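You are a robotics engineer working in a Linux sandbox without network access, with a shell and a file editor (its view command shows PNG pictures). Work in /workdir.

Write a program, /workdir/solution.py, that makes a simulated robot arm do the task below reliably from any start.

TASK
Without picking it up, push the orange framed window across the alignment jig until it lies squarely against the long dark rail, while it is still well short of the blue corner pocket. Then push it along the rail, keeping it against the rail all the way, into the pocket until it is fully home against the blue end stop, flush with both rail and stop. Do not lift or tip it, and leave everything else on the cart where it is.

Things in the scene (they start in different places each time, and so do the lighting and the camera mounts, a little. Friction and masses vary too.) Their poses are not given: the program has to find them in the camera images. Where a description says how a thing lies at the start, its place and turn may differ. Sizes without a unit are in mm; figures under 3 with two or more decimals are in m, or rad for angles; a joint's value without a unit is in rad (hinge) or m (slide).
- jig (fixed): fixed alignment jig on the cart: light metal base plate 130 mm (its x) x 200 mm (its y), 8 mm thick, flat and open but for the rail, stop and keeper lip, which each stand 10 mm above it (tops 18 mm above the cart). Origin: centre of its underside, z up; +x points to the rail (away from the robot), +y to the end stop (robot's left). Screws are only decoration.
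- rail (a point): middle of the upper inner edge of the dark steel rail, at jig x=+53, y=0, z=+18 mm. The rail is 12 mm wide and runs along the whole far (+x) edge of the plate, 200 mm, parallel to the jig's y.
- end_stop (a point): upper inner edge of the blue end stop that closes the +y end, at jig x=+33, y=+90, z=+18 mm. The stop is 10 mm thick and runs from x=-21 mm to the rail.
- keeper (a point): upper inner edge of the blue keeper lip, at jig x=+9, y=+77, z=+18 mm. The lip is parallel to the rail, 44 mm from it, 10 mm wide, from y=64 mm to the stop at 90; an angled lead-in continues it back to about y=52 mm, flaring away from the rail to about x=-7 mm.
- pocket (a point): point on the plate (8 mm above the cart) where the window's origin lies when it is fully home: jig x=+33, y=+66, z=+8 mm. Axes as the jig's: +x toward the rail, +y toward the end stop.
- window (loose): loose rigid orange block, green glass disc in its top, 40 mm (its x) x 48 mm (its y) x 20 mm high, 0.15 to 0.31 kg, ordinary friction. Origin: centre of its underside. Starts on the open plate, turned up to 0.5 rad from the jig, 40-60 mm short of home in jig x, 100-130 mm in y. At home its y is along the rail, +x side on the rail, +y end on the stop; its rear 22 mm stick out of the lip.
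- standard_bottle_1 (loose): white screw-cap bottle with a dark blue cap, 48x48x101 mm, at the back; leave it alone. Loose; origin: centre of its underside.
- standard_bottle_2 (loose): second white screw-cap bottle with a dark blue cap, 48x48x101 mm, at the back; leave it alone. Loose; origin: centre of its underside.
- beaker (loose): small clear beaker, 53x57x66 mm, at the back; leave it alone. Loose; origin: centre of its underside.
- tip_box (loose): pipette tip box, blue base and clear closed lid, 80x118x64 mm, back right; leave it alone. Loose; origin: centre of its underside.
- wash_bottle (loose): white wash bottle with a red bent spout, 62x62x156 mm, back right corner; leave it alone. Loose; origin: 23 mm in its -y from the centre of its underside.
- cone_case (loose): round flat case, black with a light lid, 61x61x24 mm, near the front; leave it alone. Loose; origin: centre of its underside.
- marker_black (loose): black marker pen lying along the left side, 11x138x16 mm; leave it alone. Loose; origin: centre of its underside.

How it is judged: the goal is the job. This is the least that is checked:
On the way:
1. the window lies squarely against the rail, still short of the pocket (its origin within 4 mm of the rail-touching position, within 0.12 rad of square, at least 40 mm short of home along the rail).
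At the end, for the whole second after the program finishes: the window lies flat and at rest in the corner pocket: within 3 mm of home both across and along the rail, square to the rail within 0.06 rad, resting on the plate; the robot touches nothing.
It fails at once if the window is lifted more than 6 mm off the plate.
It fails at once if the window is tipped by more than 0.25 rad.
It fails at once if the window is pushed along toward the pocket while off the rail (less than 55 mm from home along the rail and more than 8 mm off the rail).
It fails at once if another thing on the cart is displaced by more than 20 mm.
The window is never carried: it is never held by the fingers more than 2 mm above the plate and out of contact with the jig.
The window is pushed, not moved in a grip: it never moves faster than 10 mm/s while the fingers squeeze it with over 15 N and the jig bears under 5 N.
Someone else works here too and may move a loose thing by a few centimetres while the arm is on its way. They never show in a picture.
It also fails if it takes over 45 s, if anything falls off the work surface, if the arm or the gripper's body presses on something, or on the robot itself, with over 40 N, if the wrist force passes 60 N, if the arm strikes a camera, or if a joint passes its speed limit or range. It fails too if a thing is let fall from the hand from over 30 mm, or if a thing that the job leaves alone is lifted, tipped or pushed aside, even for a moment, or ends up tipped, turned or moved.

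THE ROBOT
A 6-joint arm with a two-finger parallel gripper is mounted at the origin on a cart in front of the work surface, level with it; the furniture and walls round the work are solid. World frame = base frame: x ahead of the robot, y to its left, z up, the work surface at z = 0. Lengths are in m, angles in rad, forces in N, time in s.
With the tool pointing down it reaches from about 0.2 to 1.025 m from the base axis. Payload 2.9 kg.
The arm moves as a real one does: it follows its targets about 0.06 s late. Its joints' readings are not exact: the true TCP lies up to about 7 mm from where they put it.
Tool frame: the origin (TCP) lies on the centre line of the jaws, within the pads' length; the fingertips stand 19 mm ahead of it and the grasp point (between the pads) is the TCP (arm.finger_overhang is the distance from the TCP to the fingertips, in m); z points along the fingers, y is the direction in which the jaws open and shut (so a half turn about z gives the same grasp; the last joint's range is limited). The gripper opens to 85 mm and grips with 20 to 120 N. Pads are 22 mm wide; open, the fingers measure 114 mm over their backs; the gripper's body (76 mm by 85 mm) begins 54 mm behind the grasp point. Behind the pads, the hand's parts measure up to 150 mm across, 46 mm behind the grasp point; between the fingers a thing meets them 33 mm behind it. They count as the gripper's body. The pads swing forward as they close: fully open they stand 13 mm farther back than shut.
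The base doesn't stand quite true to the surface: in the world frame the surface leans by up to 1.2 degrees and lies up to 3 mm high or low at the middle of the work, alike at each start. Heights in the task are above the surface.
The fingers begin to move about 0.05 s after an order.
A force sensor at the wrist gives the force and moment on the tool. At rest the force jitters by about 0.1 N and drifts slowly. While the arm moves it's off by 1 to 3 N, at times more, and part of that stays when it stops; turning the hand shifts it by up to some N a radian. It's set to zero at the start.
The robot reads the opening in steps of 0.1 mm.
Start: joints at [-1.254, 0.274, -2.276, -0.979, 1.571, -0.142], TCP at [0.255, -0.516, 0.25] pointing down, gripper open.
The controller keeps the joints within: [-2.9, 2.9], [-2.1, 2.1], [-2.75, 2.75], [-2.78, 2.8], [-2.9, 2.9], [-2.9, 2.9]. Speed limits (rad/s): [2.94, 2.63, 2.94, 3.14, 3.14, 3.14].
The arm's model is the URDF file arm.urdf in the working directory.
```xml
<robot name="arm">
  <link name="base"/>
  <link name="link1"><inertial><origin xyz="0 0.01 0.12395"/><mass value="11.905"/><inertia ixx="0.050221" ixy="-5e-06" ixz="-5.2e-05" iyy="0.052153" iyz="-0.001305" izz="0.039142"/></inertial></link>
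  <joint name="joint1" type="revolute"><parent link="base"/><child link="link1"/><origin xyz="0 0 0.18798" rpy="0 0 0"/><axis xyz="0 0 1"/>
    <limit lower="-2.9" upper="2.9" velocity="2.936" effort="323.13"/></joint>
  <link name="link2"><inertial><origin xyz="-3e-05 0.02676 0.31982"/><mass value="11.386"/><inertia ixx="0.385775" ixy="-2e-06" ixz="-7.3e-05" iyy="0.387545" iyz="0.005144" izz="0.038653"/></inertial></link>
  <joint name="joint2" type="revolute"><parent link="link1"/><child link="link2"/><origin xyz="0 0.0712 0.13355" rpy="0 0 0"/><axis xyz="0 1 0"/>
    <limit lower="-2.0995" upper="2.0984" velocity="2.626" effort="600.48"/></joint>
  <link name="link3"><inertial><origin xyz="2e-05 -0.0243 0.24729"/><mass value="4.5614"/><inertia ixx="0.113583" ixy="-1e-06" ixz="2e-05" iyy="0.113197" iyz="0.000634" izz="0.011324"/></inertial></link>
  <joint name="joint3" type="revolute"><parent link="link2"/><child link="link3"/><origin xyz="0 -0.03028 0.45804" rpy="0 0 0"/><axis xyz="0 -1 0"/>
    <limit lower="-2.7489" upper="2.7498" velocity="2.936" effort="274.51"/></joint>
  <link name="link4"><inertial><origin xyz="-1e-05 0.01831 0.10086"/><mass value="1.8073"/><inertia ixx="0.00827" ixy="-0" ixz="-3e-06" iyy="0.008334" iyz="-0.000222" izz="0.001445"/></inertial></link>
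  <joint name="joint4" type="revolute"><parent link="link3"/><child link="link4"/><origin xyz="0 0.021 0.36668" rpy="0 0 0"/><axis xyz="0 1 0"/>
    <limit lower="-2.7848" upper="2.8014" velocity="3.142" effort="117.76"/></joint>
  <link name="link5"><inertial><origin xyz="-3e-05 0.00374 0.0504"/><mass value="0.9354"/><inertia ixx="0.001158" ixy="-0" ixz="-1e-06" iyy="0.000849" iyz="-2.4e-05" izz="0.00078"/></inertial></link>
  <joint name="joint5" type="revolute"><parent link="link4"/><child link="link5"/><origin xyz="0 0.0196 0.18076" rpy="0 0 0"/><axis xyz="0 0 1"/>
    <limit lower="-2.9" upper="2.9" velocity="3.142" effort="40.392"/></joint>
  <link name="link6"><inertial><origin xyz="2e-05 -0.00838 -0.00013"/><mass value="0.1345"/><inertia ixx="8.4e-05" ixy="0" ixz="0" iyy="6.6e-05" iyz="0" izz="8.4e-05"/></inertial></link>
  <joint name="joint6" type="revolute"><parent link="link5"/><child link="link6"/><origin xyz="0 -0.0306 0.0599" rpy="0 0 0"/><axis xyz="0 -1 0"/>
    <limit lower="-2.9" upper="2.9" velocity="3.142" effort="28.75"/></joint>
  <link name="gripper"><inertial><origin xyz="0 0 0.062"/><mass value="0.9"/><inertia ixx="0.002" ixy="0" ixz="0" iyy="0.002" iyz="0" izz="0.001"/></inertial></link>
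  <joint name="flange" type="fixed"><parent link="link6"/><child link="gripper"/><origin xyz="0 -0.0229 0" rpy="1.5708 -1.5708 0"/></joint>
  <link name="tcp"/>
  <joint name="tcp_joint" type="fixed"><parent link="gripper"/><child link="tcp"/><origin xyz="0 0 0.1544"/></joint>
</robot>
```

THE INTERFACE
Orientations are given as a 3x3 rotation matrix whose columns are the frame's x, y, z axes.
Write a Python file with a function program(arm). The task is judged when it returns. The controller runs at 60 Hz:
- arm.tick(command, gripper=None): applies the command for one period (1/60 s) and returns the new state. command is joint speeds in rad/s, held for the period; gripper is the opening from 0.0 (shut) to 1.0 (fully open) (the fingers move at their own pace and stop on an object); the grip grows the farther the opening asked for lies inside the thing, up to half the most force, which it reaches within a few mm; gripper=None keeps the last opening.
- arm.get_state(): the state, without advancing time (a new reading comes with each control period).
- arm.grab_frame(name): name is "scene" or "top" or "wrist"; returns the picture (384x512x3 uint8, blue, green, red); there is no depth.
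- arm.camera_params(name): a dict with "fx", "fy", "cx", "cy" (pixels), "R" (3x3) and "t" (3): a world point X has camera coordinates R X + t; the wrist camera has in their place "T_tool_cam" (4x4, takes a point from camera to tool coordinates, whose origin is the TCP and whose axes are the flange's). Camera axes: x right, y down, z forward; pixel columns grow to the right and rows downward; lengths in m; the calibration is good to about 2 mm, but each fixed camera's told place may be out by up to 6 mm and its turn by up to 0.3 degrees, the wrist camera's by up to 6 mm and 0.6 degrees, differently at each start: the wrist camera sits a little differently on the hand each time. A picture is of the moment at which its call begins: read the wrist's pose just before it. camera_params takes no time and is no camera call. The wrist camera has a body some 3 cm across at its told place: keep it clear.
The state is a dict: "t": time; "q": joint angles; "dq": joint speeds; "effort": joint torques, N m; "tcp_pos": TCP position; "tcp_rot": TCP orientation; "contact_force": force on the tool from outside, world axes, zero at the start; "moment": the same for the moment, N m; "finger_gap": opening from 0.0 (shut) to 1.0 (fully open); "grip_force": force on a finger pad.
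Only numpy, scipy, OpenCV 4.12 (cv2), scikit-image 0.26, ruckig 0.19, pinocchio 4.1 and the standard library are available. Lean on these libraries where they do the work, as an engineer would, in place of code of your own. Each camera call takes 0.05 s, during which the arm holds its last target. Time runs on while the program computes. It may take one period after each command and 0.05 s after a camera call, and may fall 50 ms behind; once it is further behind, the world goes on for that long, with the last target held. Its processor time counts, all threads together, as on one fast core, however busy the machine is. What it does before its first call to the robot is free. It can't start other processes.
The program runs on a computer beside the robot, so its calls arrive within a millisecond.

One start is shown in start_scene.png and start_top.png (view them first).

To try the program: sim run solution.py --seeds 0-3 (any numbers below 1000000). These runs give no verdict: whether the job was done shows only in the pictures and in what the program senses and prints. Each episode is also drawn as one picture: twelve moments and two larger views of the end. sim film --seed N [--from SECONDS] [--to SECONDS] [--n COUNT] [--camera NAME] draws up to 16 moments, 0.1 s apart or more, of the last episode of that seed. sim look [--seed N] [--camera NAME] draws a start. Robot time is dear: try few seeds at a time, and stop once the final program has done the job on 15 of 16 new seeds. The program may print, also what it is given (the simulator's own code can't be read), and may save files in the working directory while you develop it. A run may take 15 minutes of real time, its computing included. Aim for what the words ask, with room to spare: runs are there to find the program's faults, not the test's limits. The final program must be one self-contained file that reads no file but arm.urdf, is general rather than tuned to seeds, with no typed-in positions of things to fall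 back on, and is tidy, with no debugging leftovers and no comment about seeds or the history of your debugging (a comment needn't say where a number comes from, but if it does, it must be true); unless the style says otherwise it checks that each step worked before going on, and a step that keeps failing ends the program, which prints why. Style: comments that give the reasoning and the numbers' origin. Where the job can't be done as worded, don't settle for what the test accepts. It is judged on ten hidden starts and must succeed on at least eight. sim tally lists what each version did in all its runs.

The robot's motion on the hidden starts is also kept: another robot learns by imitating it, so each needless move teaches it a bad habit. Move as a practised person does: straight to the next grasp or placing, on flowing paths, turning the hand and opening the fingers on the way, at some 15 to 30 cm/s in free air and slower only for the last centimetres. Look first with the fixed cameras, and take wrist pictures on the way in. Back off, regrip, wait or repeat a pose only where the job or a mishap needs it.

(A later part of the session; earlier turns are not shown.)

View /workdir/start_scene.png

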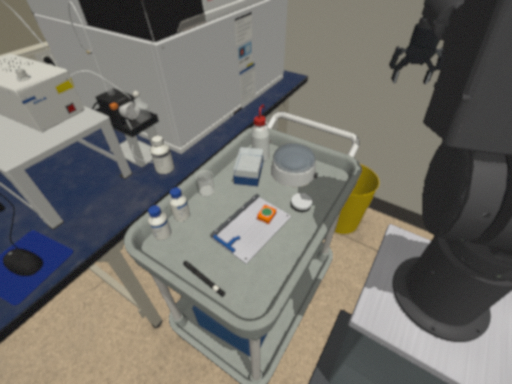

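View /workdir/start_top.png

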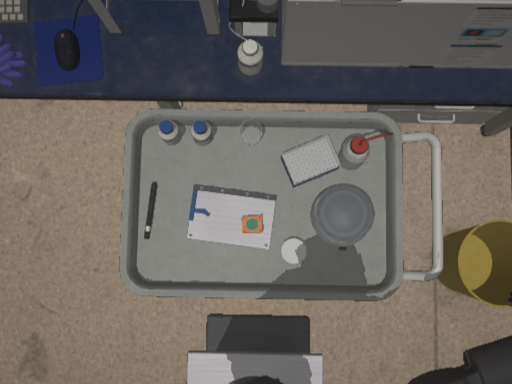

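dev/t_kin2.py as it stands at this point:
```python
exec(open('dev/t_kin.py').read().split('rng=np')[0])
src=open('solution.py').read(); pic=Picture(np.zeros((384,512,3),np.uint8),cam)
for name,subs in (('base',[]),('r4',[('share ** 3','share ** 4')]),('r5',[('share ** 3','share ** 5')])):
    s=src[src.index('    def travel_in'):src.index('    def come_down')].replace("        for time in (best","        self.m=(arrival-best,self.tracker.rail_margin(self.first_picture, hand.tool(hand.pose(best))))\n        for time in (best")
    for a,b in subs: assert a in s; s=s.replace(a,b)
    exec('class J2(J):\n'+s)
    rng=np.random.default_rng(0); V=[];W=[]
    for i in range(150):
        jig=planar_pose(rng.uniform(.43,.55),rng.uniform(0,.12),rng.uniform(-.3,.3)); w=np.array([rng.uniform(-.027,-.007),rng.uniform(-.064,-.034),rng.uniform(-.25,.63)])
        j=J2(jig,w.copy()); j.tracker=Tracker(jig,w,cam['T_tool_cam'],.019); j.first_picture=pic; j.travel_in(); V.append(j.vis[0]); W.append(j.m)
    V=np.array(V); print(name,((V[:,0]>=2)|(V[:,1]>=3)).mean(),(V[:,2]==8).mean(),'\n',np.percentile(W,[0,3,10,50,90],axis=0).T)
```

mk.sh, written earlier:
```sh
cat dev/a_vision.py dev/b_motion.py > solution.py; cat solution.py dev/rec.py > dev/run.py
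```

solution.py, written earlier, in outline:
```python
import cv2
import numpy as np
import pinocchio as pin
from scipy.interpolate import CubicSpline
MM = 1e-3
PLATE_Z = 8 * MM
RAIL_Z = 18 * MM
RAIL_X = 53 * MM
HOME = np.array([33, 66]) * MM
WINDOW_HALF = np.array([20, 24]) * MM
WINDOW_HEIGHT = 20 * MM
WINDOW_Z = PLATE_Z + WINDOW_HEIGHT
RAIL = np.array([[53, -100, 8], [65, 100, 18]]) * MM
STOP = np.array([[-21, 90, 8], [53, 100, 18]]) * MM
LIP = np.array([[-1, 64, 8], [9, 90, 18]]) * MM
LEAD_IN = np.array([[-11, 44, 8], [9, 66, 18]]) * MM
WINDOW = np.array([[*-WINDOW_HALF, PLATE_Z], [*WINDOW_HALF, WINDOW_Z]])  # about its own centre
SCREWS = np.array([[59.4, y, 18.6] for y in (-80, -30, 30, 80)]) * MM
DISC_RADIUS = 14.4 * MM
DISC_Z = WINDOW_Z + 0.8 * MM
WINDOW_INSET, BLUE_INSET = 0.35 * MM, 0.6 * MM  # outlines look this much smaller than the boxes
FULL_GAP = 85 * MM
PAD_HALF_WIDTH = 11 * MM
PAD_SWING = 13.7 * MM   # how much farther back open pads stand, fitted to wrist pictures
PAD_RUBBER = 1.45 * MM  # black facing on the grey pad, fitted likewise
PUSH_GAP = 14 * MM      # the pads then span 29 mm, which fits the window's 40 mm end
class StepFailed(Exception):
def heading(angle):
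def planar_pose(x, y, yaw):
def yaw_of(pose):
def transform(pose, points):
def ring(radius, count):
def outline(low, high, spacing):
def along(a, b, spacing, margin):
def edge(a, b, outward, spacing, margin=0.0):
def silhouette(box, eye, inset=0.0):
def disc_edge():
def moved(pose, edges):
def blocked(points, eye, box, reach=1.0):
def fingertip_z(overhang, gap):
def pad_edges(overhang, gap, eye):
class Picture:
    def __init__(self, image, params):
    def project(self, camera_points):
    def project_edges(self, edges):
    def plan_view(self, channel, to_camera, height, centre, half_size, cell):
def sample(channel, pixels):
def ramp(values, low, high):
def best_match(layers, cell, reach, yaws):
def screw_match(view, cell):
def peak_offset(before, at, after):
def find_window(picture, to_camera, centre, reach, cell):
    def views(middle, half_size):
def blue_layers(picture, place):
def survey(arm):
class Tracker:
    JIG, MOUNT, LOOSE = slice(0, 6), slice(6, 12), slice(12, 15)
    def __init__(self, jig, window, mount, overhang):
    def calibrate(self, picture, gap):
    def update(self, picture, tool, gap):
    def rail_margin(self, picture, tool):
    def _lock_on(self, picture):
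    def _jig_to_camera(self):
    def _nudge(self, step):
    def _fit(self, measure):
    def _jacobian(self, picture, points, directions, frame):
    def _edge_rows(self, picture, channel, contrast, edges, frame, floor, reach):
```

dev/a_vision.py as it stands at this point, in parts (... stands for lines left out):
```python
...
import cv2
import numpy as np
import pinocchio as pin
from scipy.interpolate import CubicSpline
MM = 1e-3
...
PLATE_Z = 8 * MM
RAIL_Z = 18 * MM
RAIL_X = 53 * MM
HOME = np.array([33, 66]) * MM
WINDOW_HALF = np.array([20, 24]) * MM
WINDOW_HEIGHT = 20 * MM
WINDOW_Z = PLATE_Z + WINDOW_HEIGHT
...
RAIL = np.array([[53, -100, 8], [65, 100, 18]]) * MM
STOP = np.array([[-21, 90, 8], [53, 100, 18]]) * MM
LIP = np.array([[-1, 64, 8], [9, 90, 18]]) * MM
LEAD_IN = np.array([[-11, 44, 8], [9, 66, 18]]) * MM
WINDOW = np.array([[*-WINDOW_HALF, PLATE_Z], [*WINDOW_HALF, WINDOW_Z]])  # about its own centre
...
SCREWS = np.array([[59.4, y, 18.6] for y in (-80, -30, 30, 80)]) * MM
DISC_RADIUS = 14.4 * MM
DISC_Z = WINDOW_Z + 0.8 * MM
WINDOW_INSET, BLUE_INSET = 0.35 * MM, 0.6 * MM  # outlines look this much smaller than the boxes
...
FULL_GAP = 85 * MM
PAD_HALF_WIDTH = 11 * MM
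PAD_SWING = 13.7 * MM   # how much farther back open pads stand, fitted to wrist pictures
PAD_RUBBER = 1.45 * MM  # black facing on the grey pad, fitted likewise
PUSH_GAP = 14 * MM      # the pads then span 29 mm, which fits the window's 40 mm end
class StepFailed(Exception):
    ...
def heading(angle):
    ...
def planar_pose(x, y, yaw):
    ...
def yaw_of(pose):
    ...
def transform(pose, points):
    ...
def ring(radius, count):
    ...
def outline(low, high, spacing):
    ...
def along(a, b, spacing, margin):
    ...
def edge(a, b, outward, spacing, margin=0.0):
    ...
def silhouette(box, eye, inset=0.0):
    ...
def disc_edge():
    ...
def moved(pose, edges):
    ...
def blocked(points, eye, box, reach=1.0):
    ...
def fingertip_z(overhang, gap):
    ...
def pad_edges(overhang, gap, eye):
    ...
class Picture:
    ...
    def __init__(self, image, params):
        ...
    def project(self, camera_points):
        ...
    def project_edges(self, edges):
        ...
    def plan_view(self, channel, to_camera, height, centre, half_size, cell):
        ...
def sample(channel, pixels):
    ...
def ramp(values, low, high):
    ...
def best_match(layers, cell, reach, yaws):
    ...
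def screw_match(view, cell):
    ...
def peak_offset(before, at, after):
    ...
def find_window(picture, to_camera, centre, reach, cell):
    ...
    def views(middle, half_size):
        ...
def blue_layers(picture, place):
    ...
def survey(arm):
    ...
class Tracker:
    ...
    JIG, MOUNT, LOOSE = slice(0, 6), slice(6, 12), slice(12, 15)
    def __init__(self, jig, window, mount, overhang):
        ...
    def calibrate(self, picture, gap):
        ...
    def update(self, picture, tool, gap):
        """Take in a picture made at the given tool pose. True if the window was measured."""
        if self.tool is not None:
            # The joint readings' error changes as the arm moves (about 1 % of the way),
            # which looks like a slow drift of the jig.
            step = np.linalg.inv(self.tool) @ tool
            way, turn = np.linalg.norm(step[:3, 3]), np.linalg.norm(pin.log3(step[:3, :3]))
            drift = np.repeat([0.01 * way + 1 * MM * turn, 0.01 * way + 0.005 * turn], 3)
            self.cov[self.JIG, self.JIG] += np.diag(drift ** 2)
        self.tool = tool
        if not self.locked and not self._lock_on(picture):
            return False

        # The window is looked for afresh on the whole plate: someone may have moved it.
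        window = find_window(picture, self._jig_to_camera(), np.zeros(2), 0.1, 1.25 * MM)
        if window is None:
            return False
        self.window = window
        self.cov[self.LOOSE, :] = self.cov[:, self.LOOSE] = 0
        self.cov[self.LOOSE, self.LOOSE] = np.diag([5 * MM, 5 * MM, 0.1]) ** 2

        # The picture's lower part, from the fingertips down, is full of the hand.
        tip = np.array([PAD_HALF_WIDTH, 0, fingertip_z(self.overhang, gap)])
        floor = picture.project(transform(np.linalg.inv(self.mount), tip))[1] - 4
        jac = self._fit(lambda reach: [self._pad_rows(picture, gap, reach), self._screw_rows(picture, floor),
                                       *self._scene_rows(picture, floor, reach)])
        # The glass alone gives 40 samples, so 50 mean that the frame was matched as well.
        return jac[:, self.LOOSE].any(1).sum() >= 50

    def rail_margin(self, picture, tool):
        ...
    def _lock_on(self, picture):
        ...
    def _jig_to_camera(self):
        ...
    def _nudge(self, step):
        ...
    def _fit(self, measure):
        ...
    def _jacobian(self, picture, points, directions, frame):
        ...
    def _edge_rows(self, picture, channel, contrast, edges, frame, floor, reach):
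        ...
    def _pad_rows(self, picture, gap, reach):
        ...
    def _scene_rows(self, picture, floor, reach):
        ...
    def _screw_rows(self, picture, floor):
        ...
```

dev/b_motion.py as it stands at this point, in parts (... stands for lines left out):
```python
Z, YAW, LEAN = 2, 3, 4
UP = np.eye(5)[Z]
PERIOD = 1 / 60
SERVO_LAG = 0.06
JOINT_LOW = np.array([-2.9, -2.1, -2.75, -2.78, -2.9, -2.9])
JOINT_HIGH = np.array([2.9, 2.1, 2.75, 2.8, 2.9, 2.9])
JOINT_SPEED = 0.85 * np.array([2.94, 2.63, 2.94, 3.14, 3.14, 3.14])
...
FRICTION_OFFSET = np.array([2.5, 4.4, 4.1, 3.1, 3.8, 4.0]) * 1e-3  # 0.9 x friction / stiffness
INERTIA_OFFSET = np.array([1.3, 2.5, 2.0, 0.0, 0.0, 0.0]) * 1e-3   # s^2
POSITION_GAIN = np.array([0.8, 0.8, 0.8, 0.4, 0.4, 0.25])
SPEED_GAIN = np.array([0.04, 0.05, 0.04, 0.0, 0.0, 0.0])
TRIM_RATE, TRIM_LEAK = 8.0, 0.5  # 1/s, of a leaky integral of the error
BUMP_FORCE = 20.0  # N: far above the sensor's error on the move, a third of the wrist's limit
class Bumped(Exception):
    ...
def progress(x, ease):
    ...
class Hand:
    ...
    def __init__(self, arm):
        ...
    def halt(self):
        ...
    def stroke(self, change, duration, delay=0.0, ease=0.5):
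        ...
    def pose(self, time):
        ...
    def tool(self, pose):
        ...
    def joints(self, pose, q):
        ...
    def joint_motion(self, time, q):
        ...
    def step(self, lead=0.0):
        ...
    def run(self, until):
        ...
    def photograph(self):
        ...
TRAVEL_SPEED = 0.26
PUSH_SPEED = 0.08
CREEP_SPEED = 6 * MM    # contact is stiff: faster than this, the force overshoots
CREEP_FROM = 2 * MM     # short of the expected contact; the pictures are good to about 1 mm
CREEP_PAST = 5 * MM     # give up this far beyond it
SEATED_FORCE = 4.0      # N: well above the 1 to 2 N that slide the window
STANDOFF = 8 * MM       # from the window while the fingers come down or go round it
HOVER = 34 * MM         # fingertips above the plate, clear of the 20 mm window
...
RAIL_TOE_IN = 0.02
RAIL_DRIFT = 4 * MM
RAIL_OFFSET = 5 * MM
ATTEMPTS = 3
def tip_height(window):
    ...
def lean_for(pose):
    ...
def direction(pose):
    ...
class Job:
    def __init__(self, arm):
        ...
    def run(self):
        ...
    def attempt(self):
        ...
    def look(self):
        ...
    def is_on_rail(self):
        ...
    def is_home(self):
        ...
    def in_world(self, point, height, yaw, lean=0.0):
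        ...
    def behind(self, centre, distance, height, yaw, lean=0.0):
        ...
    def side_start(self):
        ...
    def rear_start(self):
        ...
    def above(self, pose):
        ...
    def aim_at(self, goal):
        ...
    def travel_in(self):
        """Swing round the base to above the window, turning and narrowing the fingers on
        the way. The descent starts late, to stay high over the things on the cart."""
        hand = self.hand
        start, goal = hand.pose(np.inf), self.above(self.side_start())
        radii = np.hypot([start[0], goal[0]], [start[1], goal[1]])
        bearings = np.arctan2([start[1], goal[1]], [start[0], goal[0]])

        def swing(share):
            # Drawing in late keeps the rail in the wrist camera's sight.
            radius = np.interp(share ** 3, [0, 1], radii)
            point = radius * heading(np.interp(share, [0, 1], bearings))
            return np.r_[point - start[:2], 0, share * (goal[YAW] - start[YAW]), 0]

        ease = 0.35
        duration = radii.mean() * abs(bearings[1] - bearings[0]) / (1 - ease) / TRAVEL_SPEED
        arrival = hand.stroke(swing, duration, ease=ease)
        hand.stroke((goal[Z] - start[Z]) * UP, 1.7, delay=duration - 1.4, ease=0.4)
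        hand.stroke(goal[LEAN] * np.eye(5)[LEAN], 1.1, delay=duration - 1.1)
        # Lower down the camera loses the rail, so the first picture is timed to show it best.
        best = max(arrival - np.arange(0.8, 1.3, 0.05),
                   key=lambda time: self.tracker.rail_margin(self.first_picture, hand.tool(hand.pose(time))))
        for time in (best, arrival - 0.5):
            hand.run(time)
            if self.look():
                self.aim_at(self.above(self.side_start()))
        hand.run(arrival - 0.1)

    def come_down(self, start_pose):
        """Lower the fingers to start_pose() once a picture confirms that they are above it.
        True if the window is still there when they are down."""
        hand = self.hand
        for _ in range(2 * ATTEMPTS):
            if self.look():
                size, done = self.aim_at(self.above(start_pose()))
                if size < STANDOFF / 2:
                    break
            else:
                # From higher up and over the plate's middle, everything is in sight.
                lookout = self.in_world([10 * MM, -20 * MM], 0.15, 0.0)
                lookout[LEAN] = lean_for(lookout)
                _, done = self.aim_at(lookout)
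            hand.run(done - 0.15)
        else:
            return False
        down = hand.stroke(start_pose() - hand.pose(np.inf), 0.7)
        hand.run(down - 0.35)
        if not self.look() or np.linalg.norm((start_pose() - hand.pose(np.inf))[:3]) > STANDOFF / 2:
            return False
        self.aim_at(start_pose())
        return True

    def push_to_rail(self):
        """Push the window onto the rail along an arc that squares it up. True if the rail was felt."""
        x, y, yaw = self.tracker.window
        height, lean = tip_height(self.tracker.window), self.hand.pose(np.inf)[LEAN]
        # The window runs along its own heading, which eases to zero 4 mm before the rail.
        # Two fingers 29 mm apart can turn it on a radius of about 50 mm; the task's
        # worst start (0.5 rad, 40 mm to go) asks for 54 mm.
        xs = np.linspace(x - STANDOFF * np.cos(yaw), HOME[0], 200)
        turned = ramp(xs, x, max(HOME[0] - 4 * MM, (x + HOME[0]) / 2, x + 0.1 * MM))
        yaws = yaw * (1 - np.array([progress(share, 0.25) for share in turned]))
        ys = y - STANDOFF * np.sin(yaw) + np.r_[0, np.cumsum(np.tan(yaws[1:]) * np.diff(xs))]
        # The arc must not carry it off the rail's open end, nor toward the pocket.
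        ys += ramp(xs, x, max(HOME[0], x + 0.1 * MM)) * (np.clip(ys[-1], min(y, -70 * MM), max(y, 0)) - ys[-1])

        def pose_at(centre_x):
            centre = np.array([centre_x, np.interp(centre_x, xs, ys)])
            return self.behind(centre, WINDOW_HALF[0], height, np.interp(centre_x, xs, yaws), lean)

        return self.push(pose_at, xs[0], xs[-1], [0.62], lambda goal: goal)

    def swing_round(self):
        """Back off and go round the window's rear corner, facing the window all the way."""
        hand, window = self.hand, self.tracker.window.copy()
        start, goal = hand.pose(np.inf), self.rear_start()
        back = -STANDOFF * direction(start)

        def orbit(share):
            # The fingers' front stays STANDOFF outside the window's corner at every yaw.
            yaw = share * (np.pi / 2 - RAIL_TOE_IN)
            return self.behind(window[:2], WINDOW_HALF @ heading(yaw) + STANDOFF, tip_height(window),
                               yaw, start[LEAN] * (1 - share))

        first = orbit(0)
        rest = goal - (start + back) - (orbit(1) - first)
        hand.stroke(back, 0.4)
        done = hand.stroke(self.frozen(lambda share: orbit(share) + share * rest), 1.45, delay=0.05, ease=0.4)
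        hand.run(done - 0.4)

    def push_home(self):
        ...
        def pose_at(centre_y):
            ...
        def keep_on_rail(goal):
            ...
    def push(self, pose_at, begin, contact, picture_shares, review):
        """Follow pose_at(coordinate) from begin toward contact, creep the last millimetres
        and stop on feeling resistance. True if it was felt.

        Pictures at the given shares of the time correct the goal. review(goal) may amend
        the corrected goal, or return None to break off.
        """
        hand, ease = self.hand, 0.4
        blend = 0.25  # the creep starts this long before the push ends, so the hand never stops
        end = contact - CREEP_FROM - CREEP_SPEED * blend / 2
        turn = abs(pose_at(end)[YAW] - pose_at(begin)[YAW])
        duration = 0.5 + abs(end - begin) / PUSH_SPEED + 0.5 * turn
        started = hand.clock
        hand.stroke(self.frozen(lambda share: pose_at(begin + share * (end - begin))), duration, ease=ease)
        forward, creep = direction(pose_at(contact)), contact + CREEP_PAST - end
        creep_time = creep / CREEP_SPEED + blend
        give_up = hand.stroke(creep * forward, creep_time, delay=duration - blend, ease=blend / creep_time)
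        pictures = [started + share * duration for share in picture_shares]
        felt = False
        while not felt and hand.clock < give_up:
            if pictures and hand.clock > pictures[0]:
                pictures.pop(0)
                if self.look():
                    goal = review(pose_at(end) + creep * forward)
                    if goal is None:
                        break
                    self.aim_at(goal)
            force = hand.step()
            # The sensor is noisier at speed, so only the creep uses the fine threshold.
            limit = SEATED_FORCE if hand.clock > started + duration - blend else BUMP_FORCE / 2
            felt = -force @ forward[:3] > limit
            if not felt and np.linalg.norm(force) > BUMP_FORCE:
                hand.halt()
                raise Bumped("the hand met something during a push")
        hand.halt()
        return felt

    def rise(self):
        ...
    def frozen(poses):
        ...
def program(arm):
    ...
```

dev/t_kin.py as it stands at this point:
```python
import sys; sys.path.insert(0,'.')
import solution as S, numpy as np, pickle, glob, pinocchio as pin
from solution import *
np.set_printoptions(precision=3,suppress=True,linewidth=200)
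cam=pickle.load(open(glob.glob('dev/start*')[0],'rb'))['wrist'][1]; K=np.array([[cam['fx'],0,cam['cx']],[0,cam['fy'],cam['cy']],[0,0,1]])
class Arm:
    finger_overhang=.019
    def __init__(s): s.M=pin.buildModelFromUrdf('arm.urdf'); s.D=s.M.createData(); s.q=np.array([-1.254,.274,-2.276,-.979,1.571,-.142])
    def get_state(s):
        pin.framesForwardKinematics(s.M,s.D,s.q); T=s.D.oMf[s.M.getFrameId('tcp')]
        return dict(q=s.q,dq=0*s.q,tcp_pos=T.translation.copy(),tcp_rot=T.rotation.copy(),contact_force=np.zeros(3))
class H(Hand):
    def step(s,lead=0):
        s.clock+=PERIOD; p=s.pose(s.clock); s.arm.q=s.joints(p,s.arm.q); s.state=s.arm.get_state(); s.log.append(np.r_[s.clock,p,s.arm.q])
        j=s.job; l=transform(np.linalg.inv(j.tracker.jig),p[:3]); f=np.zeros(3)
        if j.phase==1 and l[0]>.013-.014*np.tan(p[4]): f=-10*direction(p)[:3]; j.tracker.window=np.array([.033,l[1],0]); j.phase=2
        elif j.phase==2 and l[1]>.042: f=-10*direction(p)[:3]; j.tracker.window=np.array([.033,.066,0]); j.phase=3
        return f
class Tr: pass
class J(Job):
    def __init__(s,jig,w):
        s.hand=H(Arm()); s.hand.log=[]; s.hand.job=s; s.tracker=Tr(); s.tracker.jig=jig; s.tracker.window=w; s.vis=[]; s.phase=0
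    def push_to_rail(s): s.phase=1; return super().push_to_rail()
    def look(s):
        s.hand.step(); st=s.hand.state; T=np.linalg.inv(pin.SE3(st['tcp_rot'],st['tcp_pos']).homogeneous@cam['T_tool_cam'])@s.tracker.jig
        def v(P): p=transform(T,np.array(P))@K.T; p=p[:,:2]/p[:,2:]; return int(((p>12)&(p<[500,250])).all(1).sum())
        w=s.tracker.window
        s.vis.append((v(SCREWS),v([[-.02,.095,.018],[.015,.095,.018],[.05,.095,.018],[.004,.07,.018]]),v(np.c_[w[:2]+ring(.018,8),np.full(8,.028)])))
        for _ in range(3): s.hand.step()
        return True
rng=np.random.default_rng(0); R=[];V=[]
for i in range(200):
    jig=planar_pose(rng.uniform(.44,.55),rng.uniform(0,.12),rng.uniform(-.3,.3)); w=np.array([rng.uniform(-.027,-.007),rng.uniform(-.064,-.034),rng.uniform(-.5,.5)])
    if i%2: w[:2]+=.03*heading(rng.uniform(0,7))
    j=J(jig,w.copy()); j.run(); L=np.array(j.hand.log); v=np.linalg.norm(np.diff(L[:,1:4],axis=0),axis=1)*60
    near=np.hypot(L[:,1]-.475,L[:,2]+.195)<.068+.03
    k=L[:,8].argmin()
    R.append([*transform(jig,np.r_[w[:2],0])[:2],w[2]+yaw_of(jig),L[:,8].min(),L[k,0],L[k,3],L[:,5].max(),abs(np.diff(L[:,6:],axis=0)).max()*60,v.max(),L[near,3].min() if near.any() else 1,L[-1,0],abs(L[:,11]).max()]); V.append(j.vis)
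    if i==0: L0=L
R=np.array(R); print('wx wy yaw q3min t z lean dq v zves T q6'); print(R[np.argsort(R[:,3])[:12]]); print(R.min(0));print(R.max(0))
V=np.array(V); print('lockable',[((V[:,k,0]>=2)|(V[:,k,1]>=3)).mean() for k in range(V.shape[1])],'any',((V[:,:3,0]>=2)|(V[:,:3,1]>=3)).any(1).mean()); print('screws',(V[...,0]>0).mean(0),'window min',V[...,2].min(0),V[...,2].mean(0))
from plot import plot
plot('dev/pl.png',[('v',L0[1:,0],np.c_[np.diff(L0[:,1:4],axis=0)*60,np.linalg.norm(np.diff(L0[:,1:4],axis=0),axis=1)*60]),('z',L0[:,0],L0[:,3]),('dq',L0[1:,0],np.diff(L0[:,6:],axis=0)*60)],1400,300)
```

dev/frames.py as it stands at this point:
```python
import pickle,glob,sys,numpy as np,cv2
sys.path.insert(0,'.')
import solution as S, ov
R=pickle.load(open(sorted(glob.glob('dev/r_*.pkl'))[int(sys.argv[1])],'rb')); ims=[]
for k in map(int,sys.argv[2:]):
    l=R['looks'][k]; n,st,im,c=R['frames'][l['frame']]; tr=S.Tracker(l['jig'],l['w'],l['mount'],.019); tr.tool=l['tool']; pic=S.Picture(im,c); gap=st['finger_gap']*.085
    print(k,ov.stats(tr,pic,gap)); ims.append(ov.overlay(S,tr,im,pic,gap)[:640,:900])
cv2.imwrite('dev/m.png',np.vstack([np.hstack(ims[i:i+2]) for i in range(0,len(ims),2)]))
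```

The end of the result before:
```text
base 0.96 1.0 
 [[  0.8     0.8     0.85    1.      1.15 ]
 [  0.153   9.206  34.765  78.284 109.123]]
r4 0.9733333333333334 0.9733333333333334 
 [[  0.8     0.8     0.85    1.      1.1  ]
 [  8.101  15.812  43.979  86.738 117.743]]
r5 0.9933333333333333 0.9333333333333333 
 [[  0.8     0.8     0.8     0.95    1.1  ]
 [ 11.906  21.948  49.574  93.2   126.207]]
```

```bash
cd /workdir; python3 - <<'E'
s=open('dev/t_kin2.py').read()
i=s.index("(('base'"); j=s.index("\n",i)
s=s[:i]+"[('yaw%d r%d'%(n,m),[('share ** 3','share ** %d'%m),('share * (goal[YAW] - start[YAW])','share*(yaw_of(self.tracker.jig)-start[YAW])+share**%d*(goal[YAW]-yaw_of(self.tracker.jig))'%n)]) for n,m in((3,3),(5,3),(4,4))]:"+s[j:]
open('dev/t_kin2.py','w').write(s)
E
python3 dev/t_kin2.py
```

```text
yaw3 r3 1.0 0.9933333333333333 
 [[  0.8     0.8     0.85    1.      1.1  ]
 [ 15.289  26.705  44.963  79.745 109.685]]
yaw5 r3 1.0 0.9933333333333333 
 [[  0.8     0.8     0.85    1.      1.1  ]
 [ 20.449  31.388  48.231  81.83  111.813]]
yaw4 r4 1.0 0.98 
 [[  0.8     0.8     0.8     0.95    1.05 ]
 [ 25.565  36.257  54.82   88.964 120.831]]
```

```bash
cd /workdir; python3 - <<'E'
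def rep(a,b):
    global s
    assert a in s,a
    s=s.replace(a,b)
def sub(a,b,new):
    global s
    i=s.index(a); j=s.index(b,i); s=s[:i]+new+s[j:]
s=open('dev/a_vision.py').read()
rep('''        window = find_window(picture, self._jig_to_camera(), np.zeros(2), 0.1, 1.25 * MM)
        if window is None:
            return False
        self.window = window
''','''        last = self.window
        found = find_window(picture, self._jig_to_camera(), np.zeros(2), 0.1, 1.25 * MM)
        self.window = last if found is None else found
''')
rep('''        return jac[:, self.LOOSE].any(1).sum() >= 50
''','''        seen = jac[:, self.LOOSE].any(1).sum() >= 50
        if not seen:
            self.window = last
        return seen
''')
open('dev/a_vision.py','w').write(s)
s=open('dev/b_motion.py').read()
sub("        def swing(share):","        ease = 0.35",'''        square = yaw_of(self.tracker.jig)

        def swing(share):
            # Drawing in, and turning from the jig's yaw to the window's, both come late:
            # that keeps the rail in the wrist camera's sight.
            radius = np.interp(share ** 3, [0, 1], radii)
            point = radius * heading(np.interp(share, [0, 1], bearings))
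            turn = share * (square - start[YAW]) + share ** 4 * (goal[YAW] - square)
            return np.r_[point - start[:2], 0, turn, 0]

''')
rep("start[0], goal[0]])\n\n        square","start[0], goal[0]])\n        square")
rep('''STANDOFF / 2:
            return False
        self.aim_at''','''STANDOFF / 2:
            hand.halt()
            return False
        self.aim_at''')
sub("        # The window runs along its own","    def swing_round",'''        # The window runs along its own heading, which eases to zero 4 mm before the rail.
        # Two fingers 29 mm apart can turn it on a radius of about 50 mm; the task's
        # worst start (0.5 rad, 40 mm to go) asks for 54 mm. The rail squares up any rest.
        xs = np.linspace(x - STANDOFF * np.cos(yaw), HOME[0], 200)
        turned = ramp(xs, min(x, HOME[0] - STANDOFF), HOME[0] - 4 * MM)
        yaws = yaw * (1 - np.array([progress(share, 0.25) for share in turned]))
        ys = y - STANDOFF * np.sin(yaw) + np.r_[0, np.cumsum(np.tan(yaws[1:]) * np.diff(xs))]
        # The arc must not carry it off the rail's open end, nor far toward the pocket.
        ys += ramp(xs, xs[0], xs[-1]) * (np.clip(ys[-1], min(y, -70 * MM), max(y, 0)) - ys[-1])
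        ways = xs + 50 * MM * np.abs(yaw - yaws)  # turning counts as way, so tight arcs go slower

        def pose_at(way):
            centre_x, centre_y, centre_yaw = (np.interp(way, ways, values) for values in (xs, ys, yaws))
            return self.behind(np.array([centre_x, centre_y]), WINDOW_HALF[0], height, centre_yaw, lean)

        def if_following(goal):
            # A window that has slipped askew would strike the rail corner first.
            skew = yaw_of(self.tracker.jig) + self.tracker.window[2] - yaw_of(self.tracker.tool)
            return goal if abs(skew) < 0.25 else None

        return self.push(pose_at, ways[0], ways[-1], [0.62], if_following)

''')
rep("        turn = abs(pose_at(end)[YAW] - pose_at(begin)[YAW])\n        duration = 0.5 + abs(end - begin) / PUSH_SPEED + 0.5 * turn","        duration = 0.5 + abs(end - begin) / PUSH_SPEED")
open('dev/b_motion.py','w').write(s)
E
sh dev/mk.sh; sed -i 's/^class Tr: pass/class Tr:\n    def rail_margin(s,p,T): return 0\n    tool=np.eye(4)/; s/s.vis=\[\]; s.phase=0/s.vis=[]; s.phase=0; s.first_picture=None/; s/^        w=s.tracker.window$/        w=s.tracker.window; s.tracker.tool=s.tracker.jig@planar_pose(*w)/' dev/t_kin.py; python3 dev/t_kin.py | tail -4 | head -2; for s in 17 24 23 43; do sim run dev/run.py --seeds $s; done
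```

```text
[ 0.395 -0.071 -0.595 -2.707  2.583  0.014  0.     1.903  0.269  0.113  9.167  1.406]
[ 0.569  0.084  0.769 -2.458  6.133  0.162  0.455  2.063  0.351  0.232 10.75   2.122]
seed 17: ran (11.89 s, 0.11 s of it while the program computed)
  peaks (forces smoothed over 0.04 s; joint_speed as a share of its limit): {'wrist_N': 14.31, 'joint_speed': 0.61}
  printed:
    The window is home, flush with the rail and the end stop.
    dev/r_1799220142734.pkl
    2.92 1 win  -22.6  -51.9  0.310  tip   -3.3 -146.1 216.8  jig 537.0 86.4 -7.3 -0.088
    3.48 1 win  -21.7  -53.7  0.311  tip  -42.3  -70.2 111.4  jig 536.8 86.1 -5.6 -0.087
    3.88 1 win  -21.1  -53.8  0.312  tip  -48.7  -62.2  47.3  jig 536.8 85.8 -4.8 -0.087
    4.31 1 win  -20.7  -53.7  0.312  tip  -47.1  -63.0  17.2  jig 536.7 85.7 -4.7 -0.087
    5.28 1 win   12.9  -44.8  0.076  tip   -6.6  -46.1   6.0  jig 537.7 84.3 -4.7 -0.086
    6.16 1 win   32.9  -46.5 -0.002  tip   13.4  -46.6   6.1  jig 537.7 84.3 -4.7 -0.086
    8.04 1 win   33.0  -21.7  0.002  tip   28.3  -45.5   6.2  jig 537.9 84.1 -4.4 -0.086
    8.69 1 win   33.0   42.3 -0.004  tip   30.4   18.6   6.3  jig 537.7 83.3 -4.2 -0.083
    10.54 1 win   33.0   65.9  0.005  tip   31.7   33.1  56.1  jig 537.5 83.6 -4.1 -0.084
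    come_down end True@4.31; push_to_rail end True@6.09; swing_round end None@7.28; push_home end True@9.68; rise end None@10.47;
seed 17 drawn, picture: /workdir/pics/film_10_17.png
1 run
seed 24: ran (11.75 s, 0.1 s of it while the program computed)
  peaks (forces smoothed over 0.04 s; joint_speed as a share of its limit): {'wrist_N': 12.33, 'joint_speed': 0.61}
  printed:
    The window is home, flush with the rail and the end stop.
    dev/r_1799220179052.pkl
    2.92 1 win  -15.5  -47.2 -0.219  tip   -9.0 -118.3 212.7  jig 530.3 59.2 -6.9 -0.001
    3.42 1 win  -15.2  -47.6 -0.214  tip  -37.6  -51.4 113.5  jig 530.3 57.5 -5.3 -0.001
    3.82 1 win  -14.4  -47.9 -0.215  tip  -42.8  -41.6  48.8  jig 530.2 57.4 -4.5 -0.001
    4.25 1 win  -14.1  -47.9 -0.214  tip  -41.4  -42.7  17.2  jig 530.2 57.4 -4.4 -0.001
    5.12 1 win   14.7  -51.8 -0.050  tip   -4.9  -51.2   5.9  jig 531.0 57.1 -4.1 -0.001
    5.95 1 win   32.9  -51.9 -0.002  tip   13.3  -52.2   6.2  jig 531.0 57.1 -4.1 -0.001
    7.85 1 win   33.0  -26.8 -0.001  tip   27.9  -50.6   5.6  jig 531.2 56.8 -4.0 -0.001
    8.53 1 win   32.9   41.5 -0.002  tip   30.8   17.7   7.2  jig 531.3 56.0 -4.2 0.003
    10.40 1 win   32.8   65.8 -0.006  tip   31.5   33.1  56.3  jig 531.0 56.5 -3.9 0.001
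    come_down end True@4.25; push_to_rail end True@5.88; swing_round end None@7.07; push_home end True@9.53; rise end None@10.33;
seed 24 drawn, picture: /workdir/pics/film_11_24.png
1 run
seed 23: ran (11.35 s, 0.05 s of it while the program computed)
  peaks (forces smoothed over 0.04 s; joint_speed as a share of its limit): {'wrist_N': 6.88, 'joint_speed': 0.63}
  printed:
    The window is home, flush with the rail and the end stop.
    dev/r_1799220216349.pkl
    2.75 1 win  -13.6  -40.6 -0.086  tip   59.8 -108.8 214.7  jig 445.8 80.4 -4.9 -0.240
    3.30 1 win  -13.0  -40.8 -0.080  tip  -32.0  -43.4 115.6  jig 445.9 78.9 -4.9 -0.239
    3.70 1 win  -12.4  -41.0 -0.080  tip  -45.4  -38.4  48.7  jig 445.9 79.0 -4.3 -0.238
    4.13 1 win  -12.1  -41.1 -0.080  tip  -44.1  -38.6  17.9  jig 445.9 79.1 -4.1 -0.237
    4.93 1 win   14.7  -41.3 -0.013  tip   -8.8  -42.0   5.6  jig 447.1 78.4 -3.5 -0.236
    5.85 1 win   33.0  -41.7 -0.003  tip    9.7  -42.8   6.0  jig 447.1 78.4 -3.4 -0.235
    7.72 1 win   33.1  -17.2 -0.002  tip   27.7  -41.0   5.9  jig 448.1 78.0 -2.7 -0.237
    8.35 1 win   33.2   43.2  0.000  tip   29.6   19.2   6.2  jig 448.0 77.8 -2.8 -0.238
    10.00 1 win   33.0   65.9  0.010  tip   31.0   33.2  56.9  jig 447.8 77.8 -3.1 -0.238
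    come_down end True@4.13; push_to_rail end True@5.78; swing_round end None@6.97; push_home end True@9.13; rise end None@9.93;
seed 23 drawn, picture: /workdir/pics/film_12_23.png
1 run
seed 43: ran (13.62 s, 0.05 s of it while the program computed)
  peaks (forces smoothed over 0.04 s; joint_speed as a share of its limit): {'wrist_N': 6.23, 'joint_speed': 0.61}
  printed:
    The window is home, flush with the rail and the end stop.
    dev/r_1799220264019.pkl
    2.38 0 win  -14.0  -56.3  0.010  tip  -21.5 -132.2 170.4  jig 472.3 7.8 0.0 0.210
    2.68 0 win  -14.0  -56.3  0.010  tip  -34.7  -76.7 114.1  jig 472.3 7.8 0.0 0.210
    3.08 0 win  -14.0  -56.3  0.010  tip  -43.1  -56.5  48.3  jig 472.3 7.8 0.0 0.210
    4.50 1 win  -14.5  -56.2 -0.037  tip   13.7  -17.9 153.1  jig 468.1 4.9 -3.8 0.195
    5.98 1 win  -13.5  -56.5 -0.035  tip  -43.8  -55.2  33.4  jig 467.8 4.7 -2.8 0.195
    6.42 1 win  -13.3  -56.5 -0.036  tip  -41.9  -55.6  17.9  jig 467.7 4.7 -3.4 0.196
    7.22 1 win   14.5  -58.2 -0.002  tip   -6.3  -57.8   5.8  jig 469.1 5.0 -2.9 0.196
    7.97 1 win   32.9  -56.8 -0.000  tip   12.2  -57.3   6.1  jig 468.7 4.8 -2.8 0.197
    9.88 1 win   33.3  -29.2 -0.005  tip   27.6  -53.2   4.5  jig 468.8 5.6 -1.8 0.198
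    10.57 1 win   33.2   39.6  0.004  tip   30.3   15.6   6.7  jig 468.5 5.0 -2.6 0.196
    12.27 1 win   33.0   65.9  0.007  tip   31.6   32.4  56.7  jig 468.4 4.7 -2.5 0.196
    come_down end True@6.42; push_to_rail end True@7.90; swing_round end None@9.07; push_home end True@11.40; rise end None@12.20;
seed 43 drawn, picture: /workdir/pics/film_13_43.png
1 run
```

```bash
cd /workdir; python3 dev/frames.py -1 0 1 2 3; cat > dev/replay.py <<'E'
import pickle,glob,sys,time,numpy as np,cv2
sys.path.insert(0,'.')
import solution as S, ov, pinocchio as pin
bm=S.best_match; sc=[]
def spy(*a):
    r=bm(*a); sc.append(round(float(r[0]),2)); return r
S.best_match=spy
fit=S.Tracker._fit
def f2(s,m):
    j=fit(s,m); sc.append(int(j[:,12:].any(1).sum())); return j
S.Tracker._fit=f2
for f in sorted(glob.glob('dev/r_*.pkl'))[int(sys.argv[1]):]:
    fr=pickle.load(open(f,'rb'))['frames']
    class A:
        def camera_params(s,n): return fr[0][3]
        def grab_frame(s,n): return fr[0][2]
    sc.clear(); tr=S.Tracker(*S.survey(A()),fr[1][3]['T_tool_cam'],.019); p0=S.Picture(fr[1][2],fr[1][3]); tr.calibrate(p0,fr[1][1]['finger_gap']*.085); print(f,sc,pin.log6(np.linalg.inv(fr[1][3]['T_tool_cam'])@tr.mount).vector.round(4)*1e3); o=[]
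    for n,st,im,c in fr[2:]:
        sc.clear(); T=pin.SE3(st['tcp_rot'],st['tcp_pos']).homogeneous; m='' if tr.locked else 'm%d '%tr.rail_margin(p0,T); t=time.process_time(); ok=tr.update(S.Picture(im,c),T,st['finger_gap']*.085); o.append('%s%d%s %dms'%(m,ok,str(sc).replace(' ',''),(time.process_time()-t)*1e3))
    print('   ',' '.join(o))
E
python3 dev/replay.py 4
```

View /workdir/dev/m.png

```text
0 45 -0.07 0.35 | 4 +5.60 1.88 | 9 -0.76 0.86 | 8 -0.05 0.98 | 0
1 45 -0.08 0.35 | 0 | 20 -0.06 0.81 | 4 -0.27 0.65 | 0
2 45 -0.02 0.29 | 0 | 2 +0.14 0.70 | 4 +0.49 0.93 | 0
3 44 -0.08 0.29 | 8 -0.01 0.06 | 76 -0.07 0.29 | 40 -0.06 0.16 | 69 -0.11 0.16
dev/r_1799219922328.pkl [0.94, 1.93, 1.61, 0] [-2.5  1.2  1.9 -0.6  1.8  1.2]
    m47 1[0.75,1.0,1.9,116] 40ms 1[1.0,1.92,116] 31ms 1[1.0,1.89,116] 32ms 1[1.0,1.87,116] 34ms 1[1.0,1.88,77] 34ms 1[1.0,1.89,53] 37ms 1[1.0,2.0,89] 45ms 1[1.0,2.0,93] 38ms 1[1.0,2.0,96] 35ms
dev/r_1799219952461.pkl [0.98, 1.95, 1.59, 0] [-0.2 -1.   3.5  0.5  2.7  2.1]
    m91 1[1.12,1.0,1.83,116] 56ms 1[1.0,1.91,116] 34ms 1[1.0,1.89,116] 29ms 1[1.0,1.89,116] 34ms 1[1.0,1.89,76] 36ms 1[1.0,1.89,54] 32ms 1[1.0,2.0,90] 28ms 1[1.0,2.0,73] 31ms 1[1.0,2.0,78] 35ms
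dev/r_1799220142734.pkl [0.97, 1.9, 1.37, 0] [ 1.5  1.6  5.8 -0.7 -1.9 -4.2]
    m69 1[1.12,1.0,1.87,116] 39ms 1[1.0,2.0,116] 27ms 1[1.0,2.0,116] 31ms 1[1.0,2.0,116] 28ms 1[1.0,1.99,78] 42ms 1[1.0,2.0,57] 42ms 1[1.0,2.0,74] 33ms 1[1.0,2.0,75] 38ms 1[1.0,2.0,78] 44ms
dev/r_1799220179052.pkl [0.85, 1.77, 1.56, 0] [ 4.4  3.7  0.7 -1.9  3.5  1.8]
    m81 1[1.36,1.0,1.87,116] 49ms 1[1.0,2.0,116] 34ms 1[1.0,2.0,116] 32ms 1[1.0,2.0,116] 31ms 1[1.0,1.98,79] 30ms 1[1.0,2.0,59] 34ms 1[1.0,2.0,74] 33ms 1[1.0,2.0,75] 38ms 1[1.0,2.0,78] 36ms
dev/r_1799220216349.pkl [0.99, 1.96, 1.61, 0] [-0.1 -3.1  5.4  0.4 -1.1 -2.1]
    m147 1[1.93,0.94,1.69,62] 43ms 1[1.0,1.89,116] 33ms 1[1.0,1.89,116] 34ms 1[1.0,1.89,116] 32ms 1[1.0,1.88,74] 35ms 1[1.0,1.89,52] 36ms 1[1.0,2.0,90] 33ms 1[1.0,2.0,90] 32ms 1[1.0,2.0,77] 32ms
dev/r_1799220264019.pkl [0.94, 1.83, 1.63, 0] [ 0.6  2.8  3.3 -1.4 -1.4 -3. ]
    m48 0[0.59] 12ms m-2 0[0.56] 15ms m-55 0[0.05] 12ms m83 1[2.38,1.0,1.87,116] 45ms 1[1.0,1.96,116] 35ms 1[1.0,1.97,116] 30ms 1[1.0,1.89,78] 33ms 1[1.0,2.0,56] 39ms 1[1.0,2.0,90] 37ms 1[1.0,2.0,75] 35ms 1[1.0,2.0,78] 37ms
```

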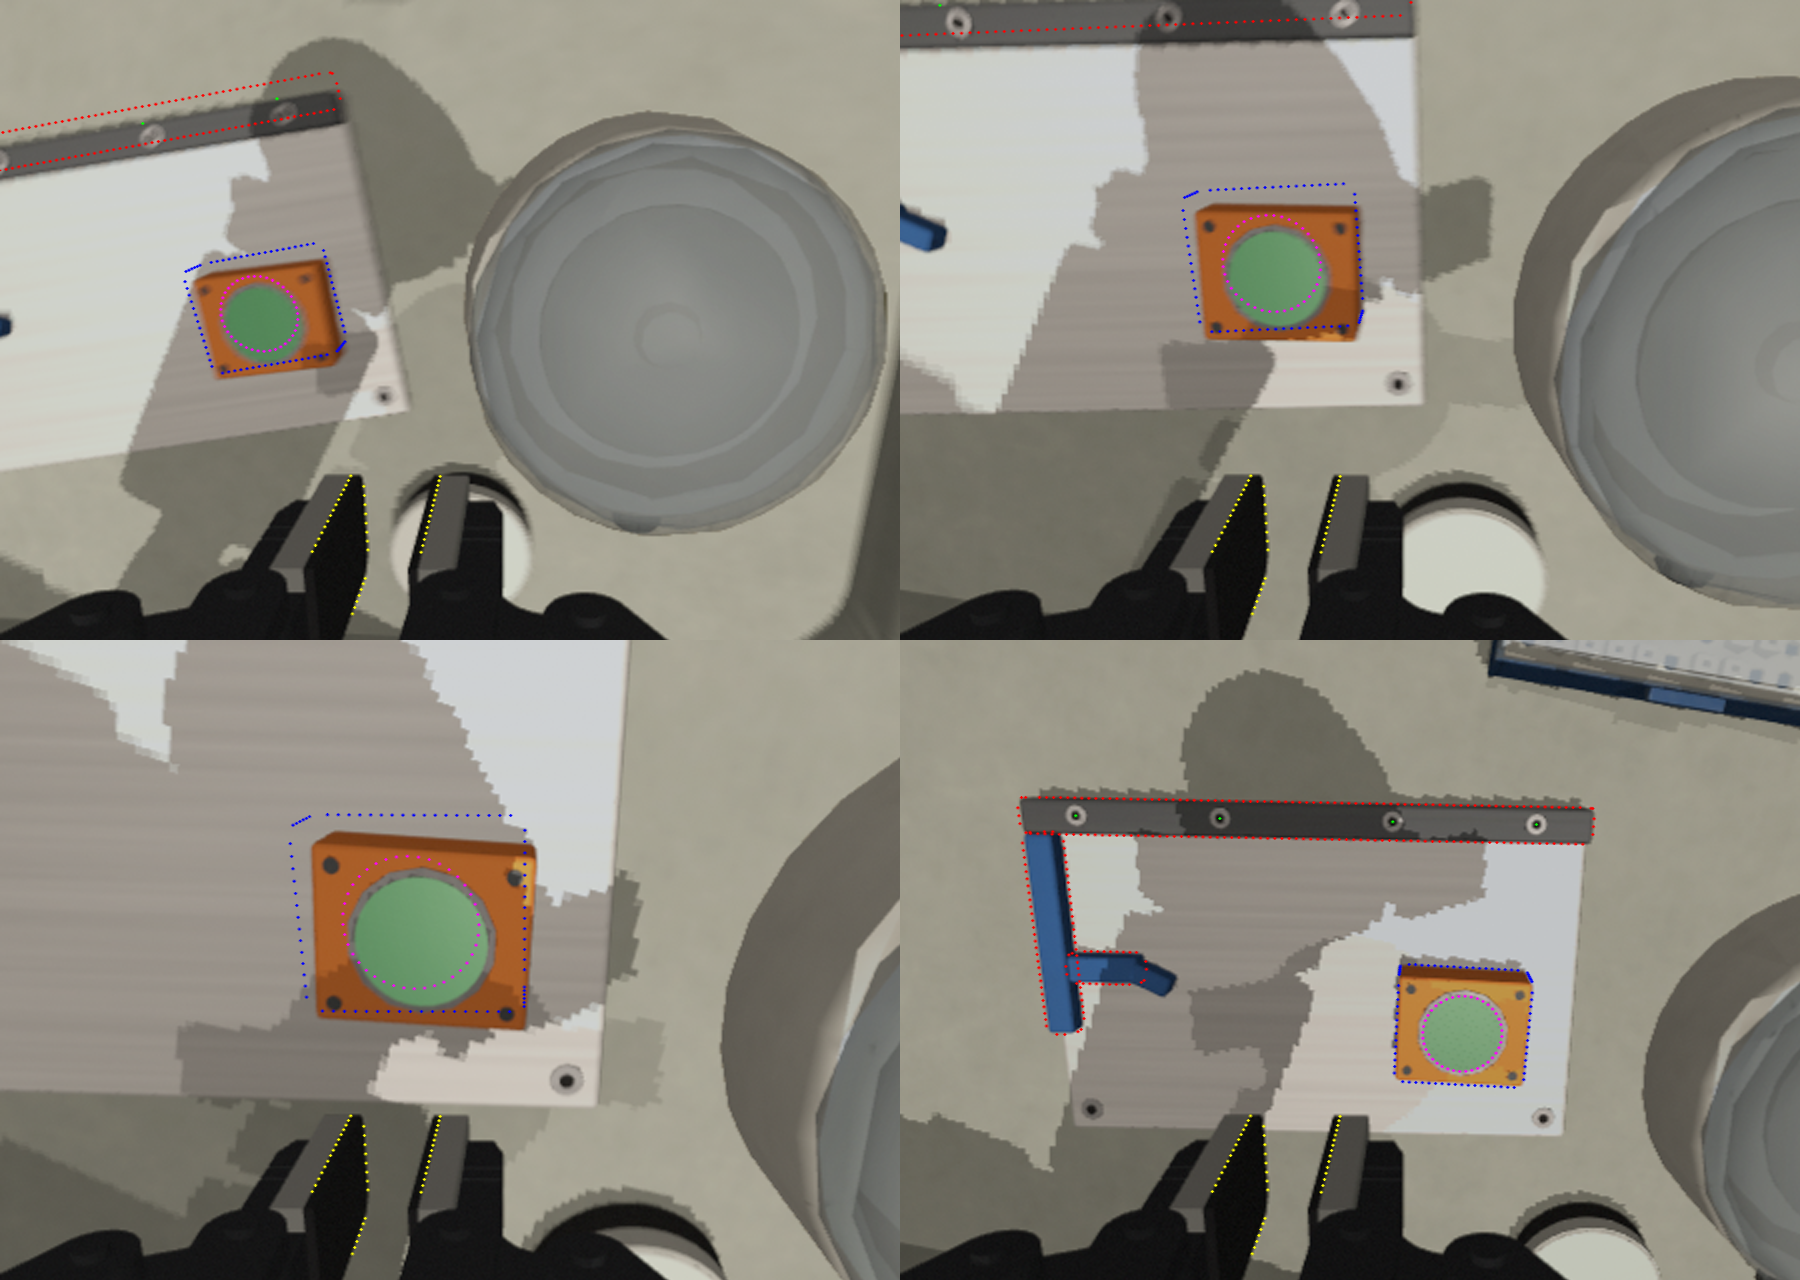

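```bash
cd /workdir; cat > dev/lat.py <<'E'
import pickle,glob,sys,time,numpy as np,cv2
sys.path.insert(0,'.')
import solution as S, pinocchio as pin
from solution import *
np.set_printoptions(precision=2,suppress=True,linewidth=220)
M=pin.buildModelFromUrdf('arm.urdf'); D=M.createData(); FI=M.getFrameId('tcp')
Rs=[pickle.load(open(f,'rb')) for f in sorted(glob.glob('dev/r_*.pkl'))[4:]]
def start(fr):
    class A:
        def camera_params(s,n): return fr[0][3]
        def grab_frame(s,n): return fr[0][2]
    tr=S.Tracker(*S.survey(A()),fr[1][3]['T_tool_cam'],.019); tr.calibrate(S.Picture(fr[1][2],fr[1][3]),fr[1][1]['finger_gap']*.085); return tr
for lag in (0,.004,.008,.012):
    o=[]
    for R in Rs[:5]:
        fr=R['frames']; tr=start(fr); W=[];Jy=[]
        for n,st,im,c in fr[2:]:
            pin.framesForwardKinematics(M,D,st['q']-lag*st['dq']); tr.update(S.Picture(im,c),D.oMf[FI].homogeneous.copy(),st['finger_gap']*.085)
            W.append(transform(tr.jig,np.r_[tr.window[:2],.028])*1e3); Jy.append(transform(tr.jig,np.r_[.033,.066,.018])[1]*1e3)
        o.append(np.r_[W[0]-W[3],W[1]-W[3],W[2]-W[3],Jy[6]-Jy[8],Jy[7]-Jy[8]])
    print(lag,np.mean(o,0),np.std(o,0))
for R in Rs:
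    fr=R['frames']; tr=start(fr); n,st,im,c=fr[2]; pic=Picture(im,c); tr.tool=pin.SE3(st['tcp_rot'],st['tcp_pos']).homogeneous
    v=pic.plan_view(pic.darkness,tr._jig_to_camera(),RAIL_Z,np.zeros(2),.16,1e-3)
    for sg in(0,.6,1.):
        r=np.hypot(*np.mgrid[-8:9,-8:9]); T=(ramp(r,3,4)+1.5*(1-ramp(r,1,2))).astype(np.float32); T=(cv2.GaussianBlur(T,(0,0),sg) if sg else T)[3:-3,3:-3]
        m=np.pad(cv2.matchTemplate(v,T.copy(),cv2.TM_CCOEFF_NORMED),5)[190:250,45:275]; pk=np.sort(m[(m==cv2.dilate(m,np.ones((9,9))))])[::-1][:7]; print(sg,pk,end=' | ')
    print()
E
python3 dev/lat.py
```

```text
0 [-1.56  2.38 -2.25 -1.01  0.32 -1.22 -0.31  0.   -0.24  0.44 -0.1 ] [0.22 0.33 0.91 0.11 0.1  0.12 0.07 0.02 0.05 0.24 0.21]
0.004 [-1.11  1.51 -2.3  -0.76  0.04 -0.87 -0.33 -0.01 -0.14  0.15 -0.35] [0.1  0.36 0.78 0.12 0.1  0.17 0.05 0.03 0.05 0.23 0.23]
0.008 [-0.58  0.6  -2.21 -0.47 -0.21 -0.48 -0.34  0.   -0.02 -0.14 -0.6 ] [0.26 0.35 0.78 0.3  0.12 0.2  0.04 0.03 0.06 0.21 0.24]
0.012 [ 0.08 -0.35 -1.95 -0.15 -0.46 -0.06 -0.34  0.01  0.08 -0.43 -0.85] [0.64 0.24 0.92 0.53 0.13 0.22 0.06 0.03 0.07 0.21 0.25]
0 [0.89 0.81 0.51 0.41 0.39 0.37 0.35] | 0.6 [0.91 0.84 0.6  0.5  0.48 0.42 0.41] | 1.0 [0.86 0.83 0.71 0.62 0.6  0.49 0.49] | 
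0 [0.91 0.91 0.86 0.48 0.42 0.41 0.37] | 0.6 [0.94 0.93 0.89 0.56 0.48 0.47 0.44] | 1.0 [0.9  0.87 0.86 0.65 0.57 0.55 0.54] | 
0 [0.93 0.86 0.86 0.39 0.37 0.35 0.35] | 0.6 [0.93 0.87 0.86 0.48 0.44 0.4  0.39] | 1.0 [0.86 0.81 0.8  0.62 0.54 0.5  0.49] | 
0 [0.91 0.87 0.84 0.39 0.34 0.33 0.3 ] | 0.6 [0.92 0.88 0.87 0.46 0.41 0.4  0.37] | 1.0 [0.85 0.84 0.83 0.57 0.53 0.51 0.46] | 
0 [0.94 0.84 0.83 0.82 0.61 0.61 0.45] | 0.6 [0.96 0.87 0.86 0.84 0.8  0.8  0.55] | 1.0 [0.9  0.86 0.85 0.8  0.69 0.69 0.69] | 
0 [0.96 0.86 0.86 0.86 0.86 0.86 0.86] | 0.6 [0.72 0.66 0.57 0.45 0.41 0.41 0.38] | 1.0 [0.8  0.73 0.55 0.51 0.48 0.47 0.46] |
```

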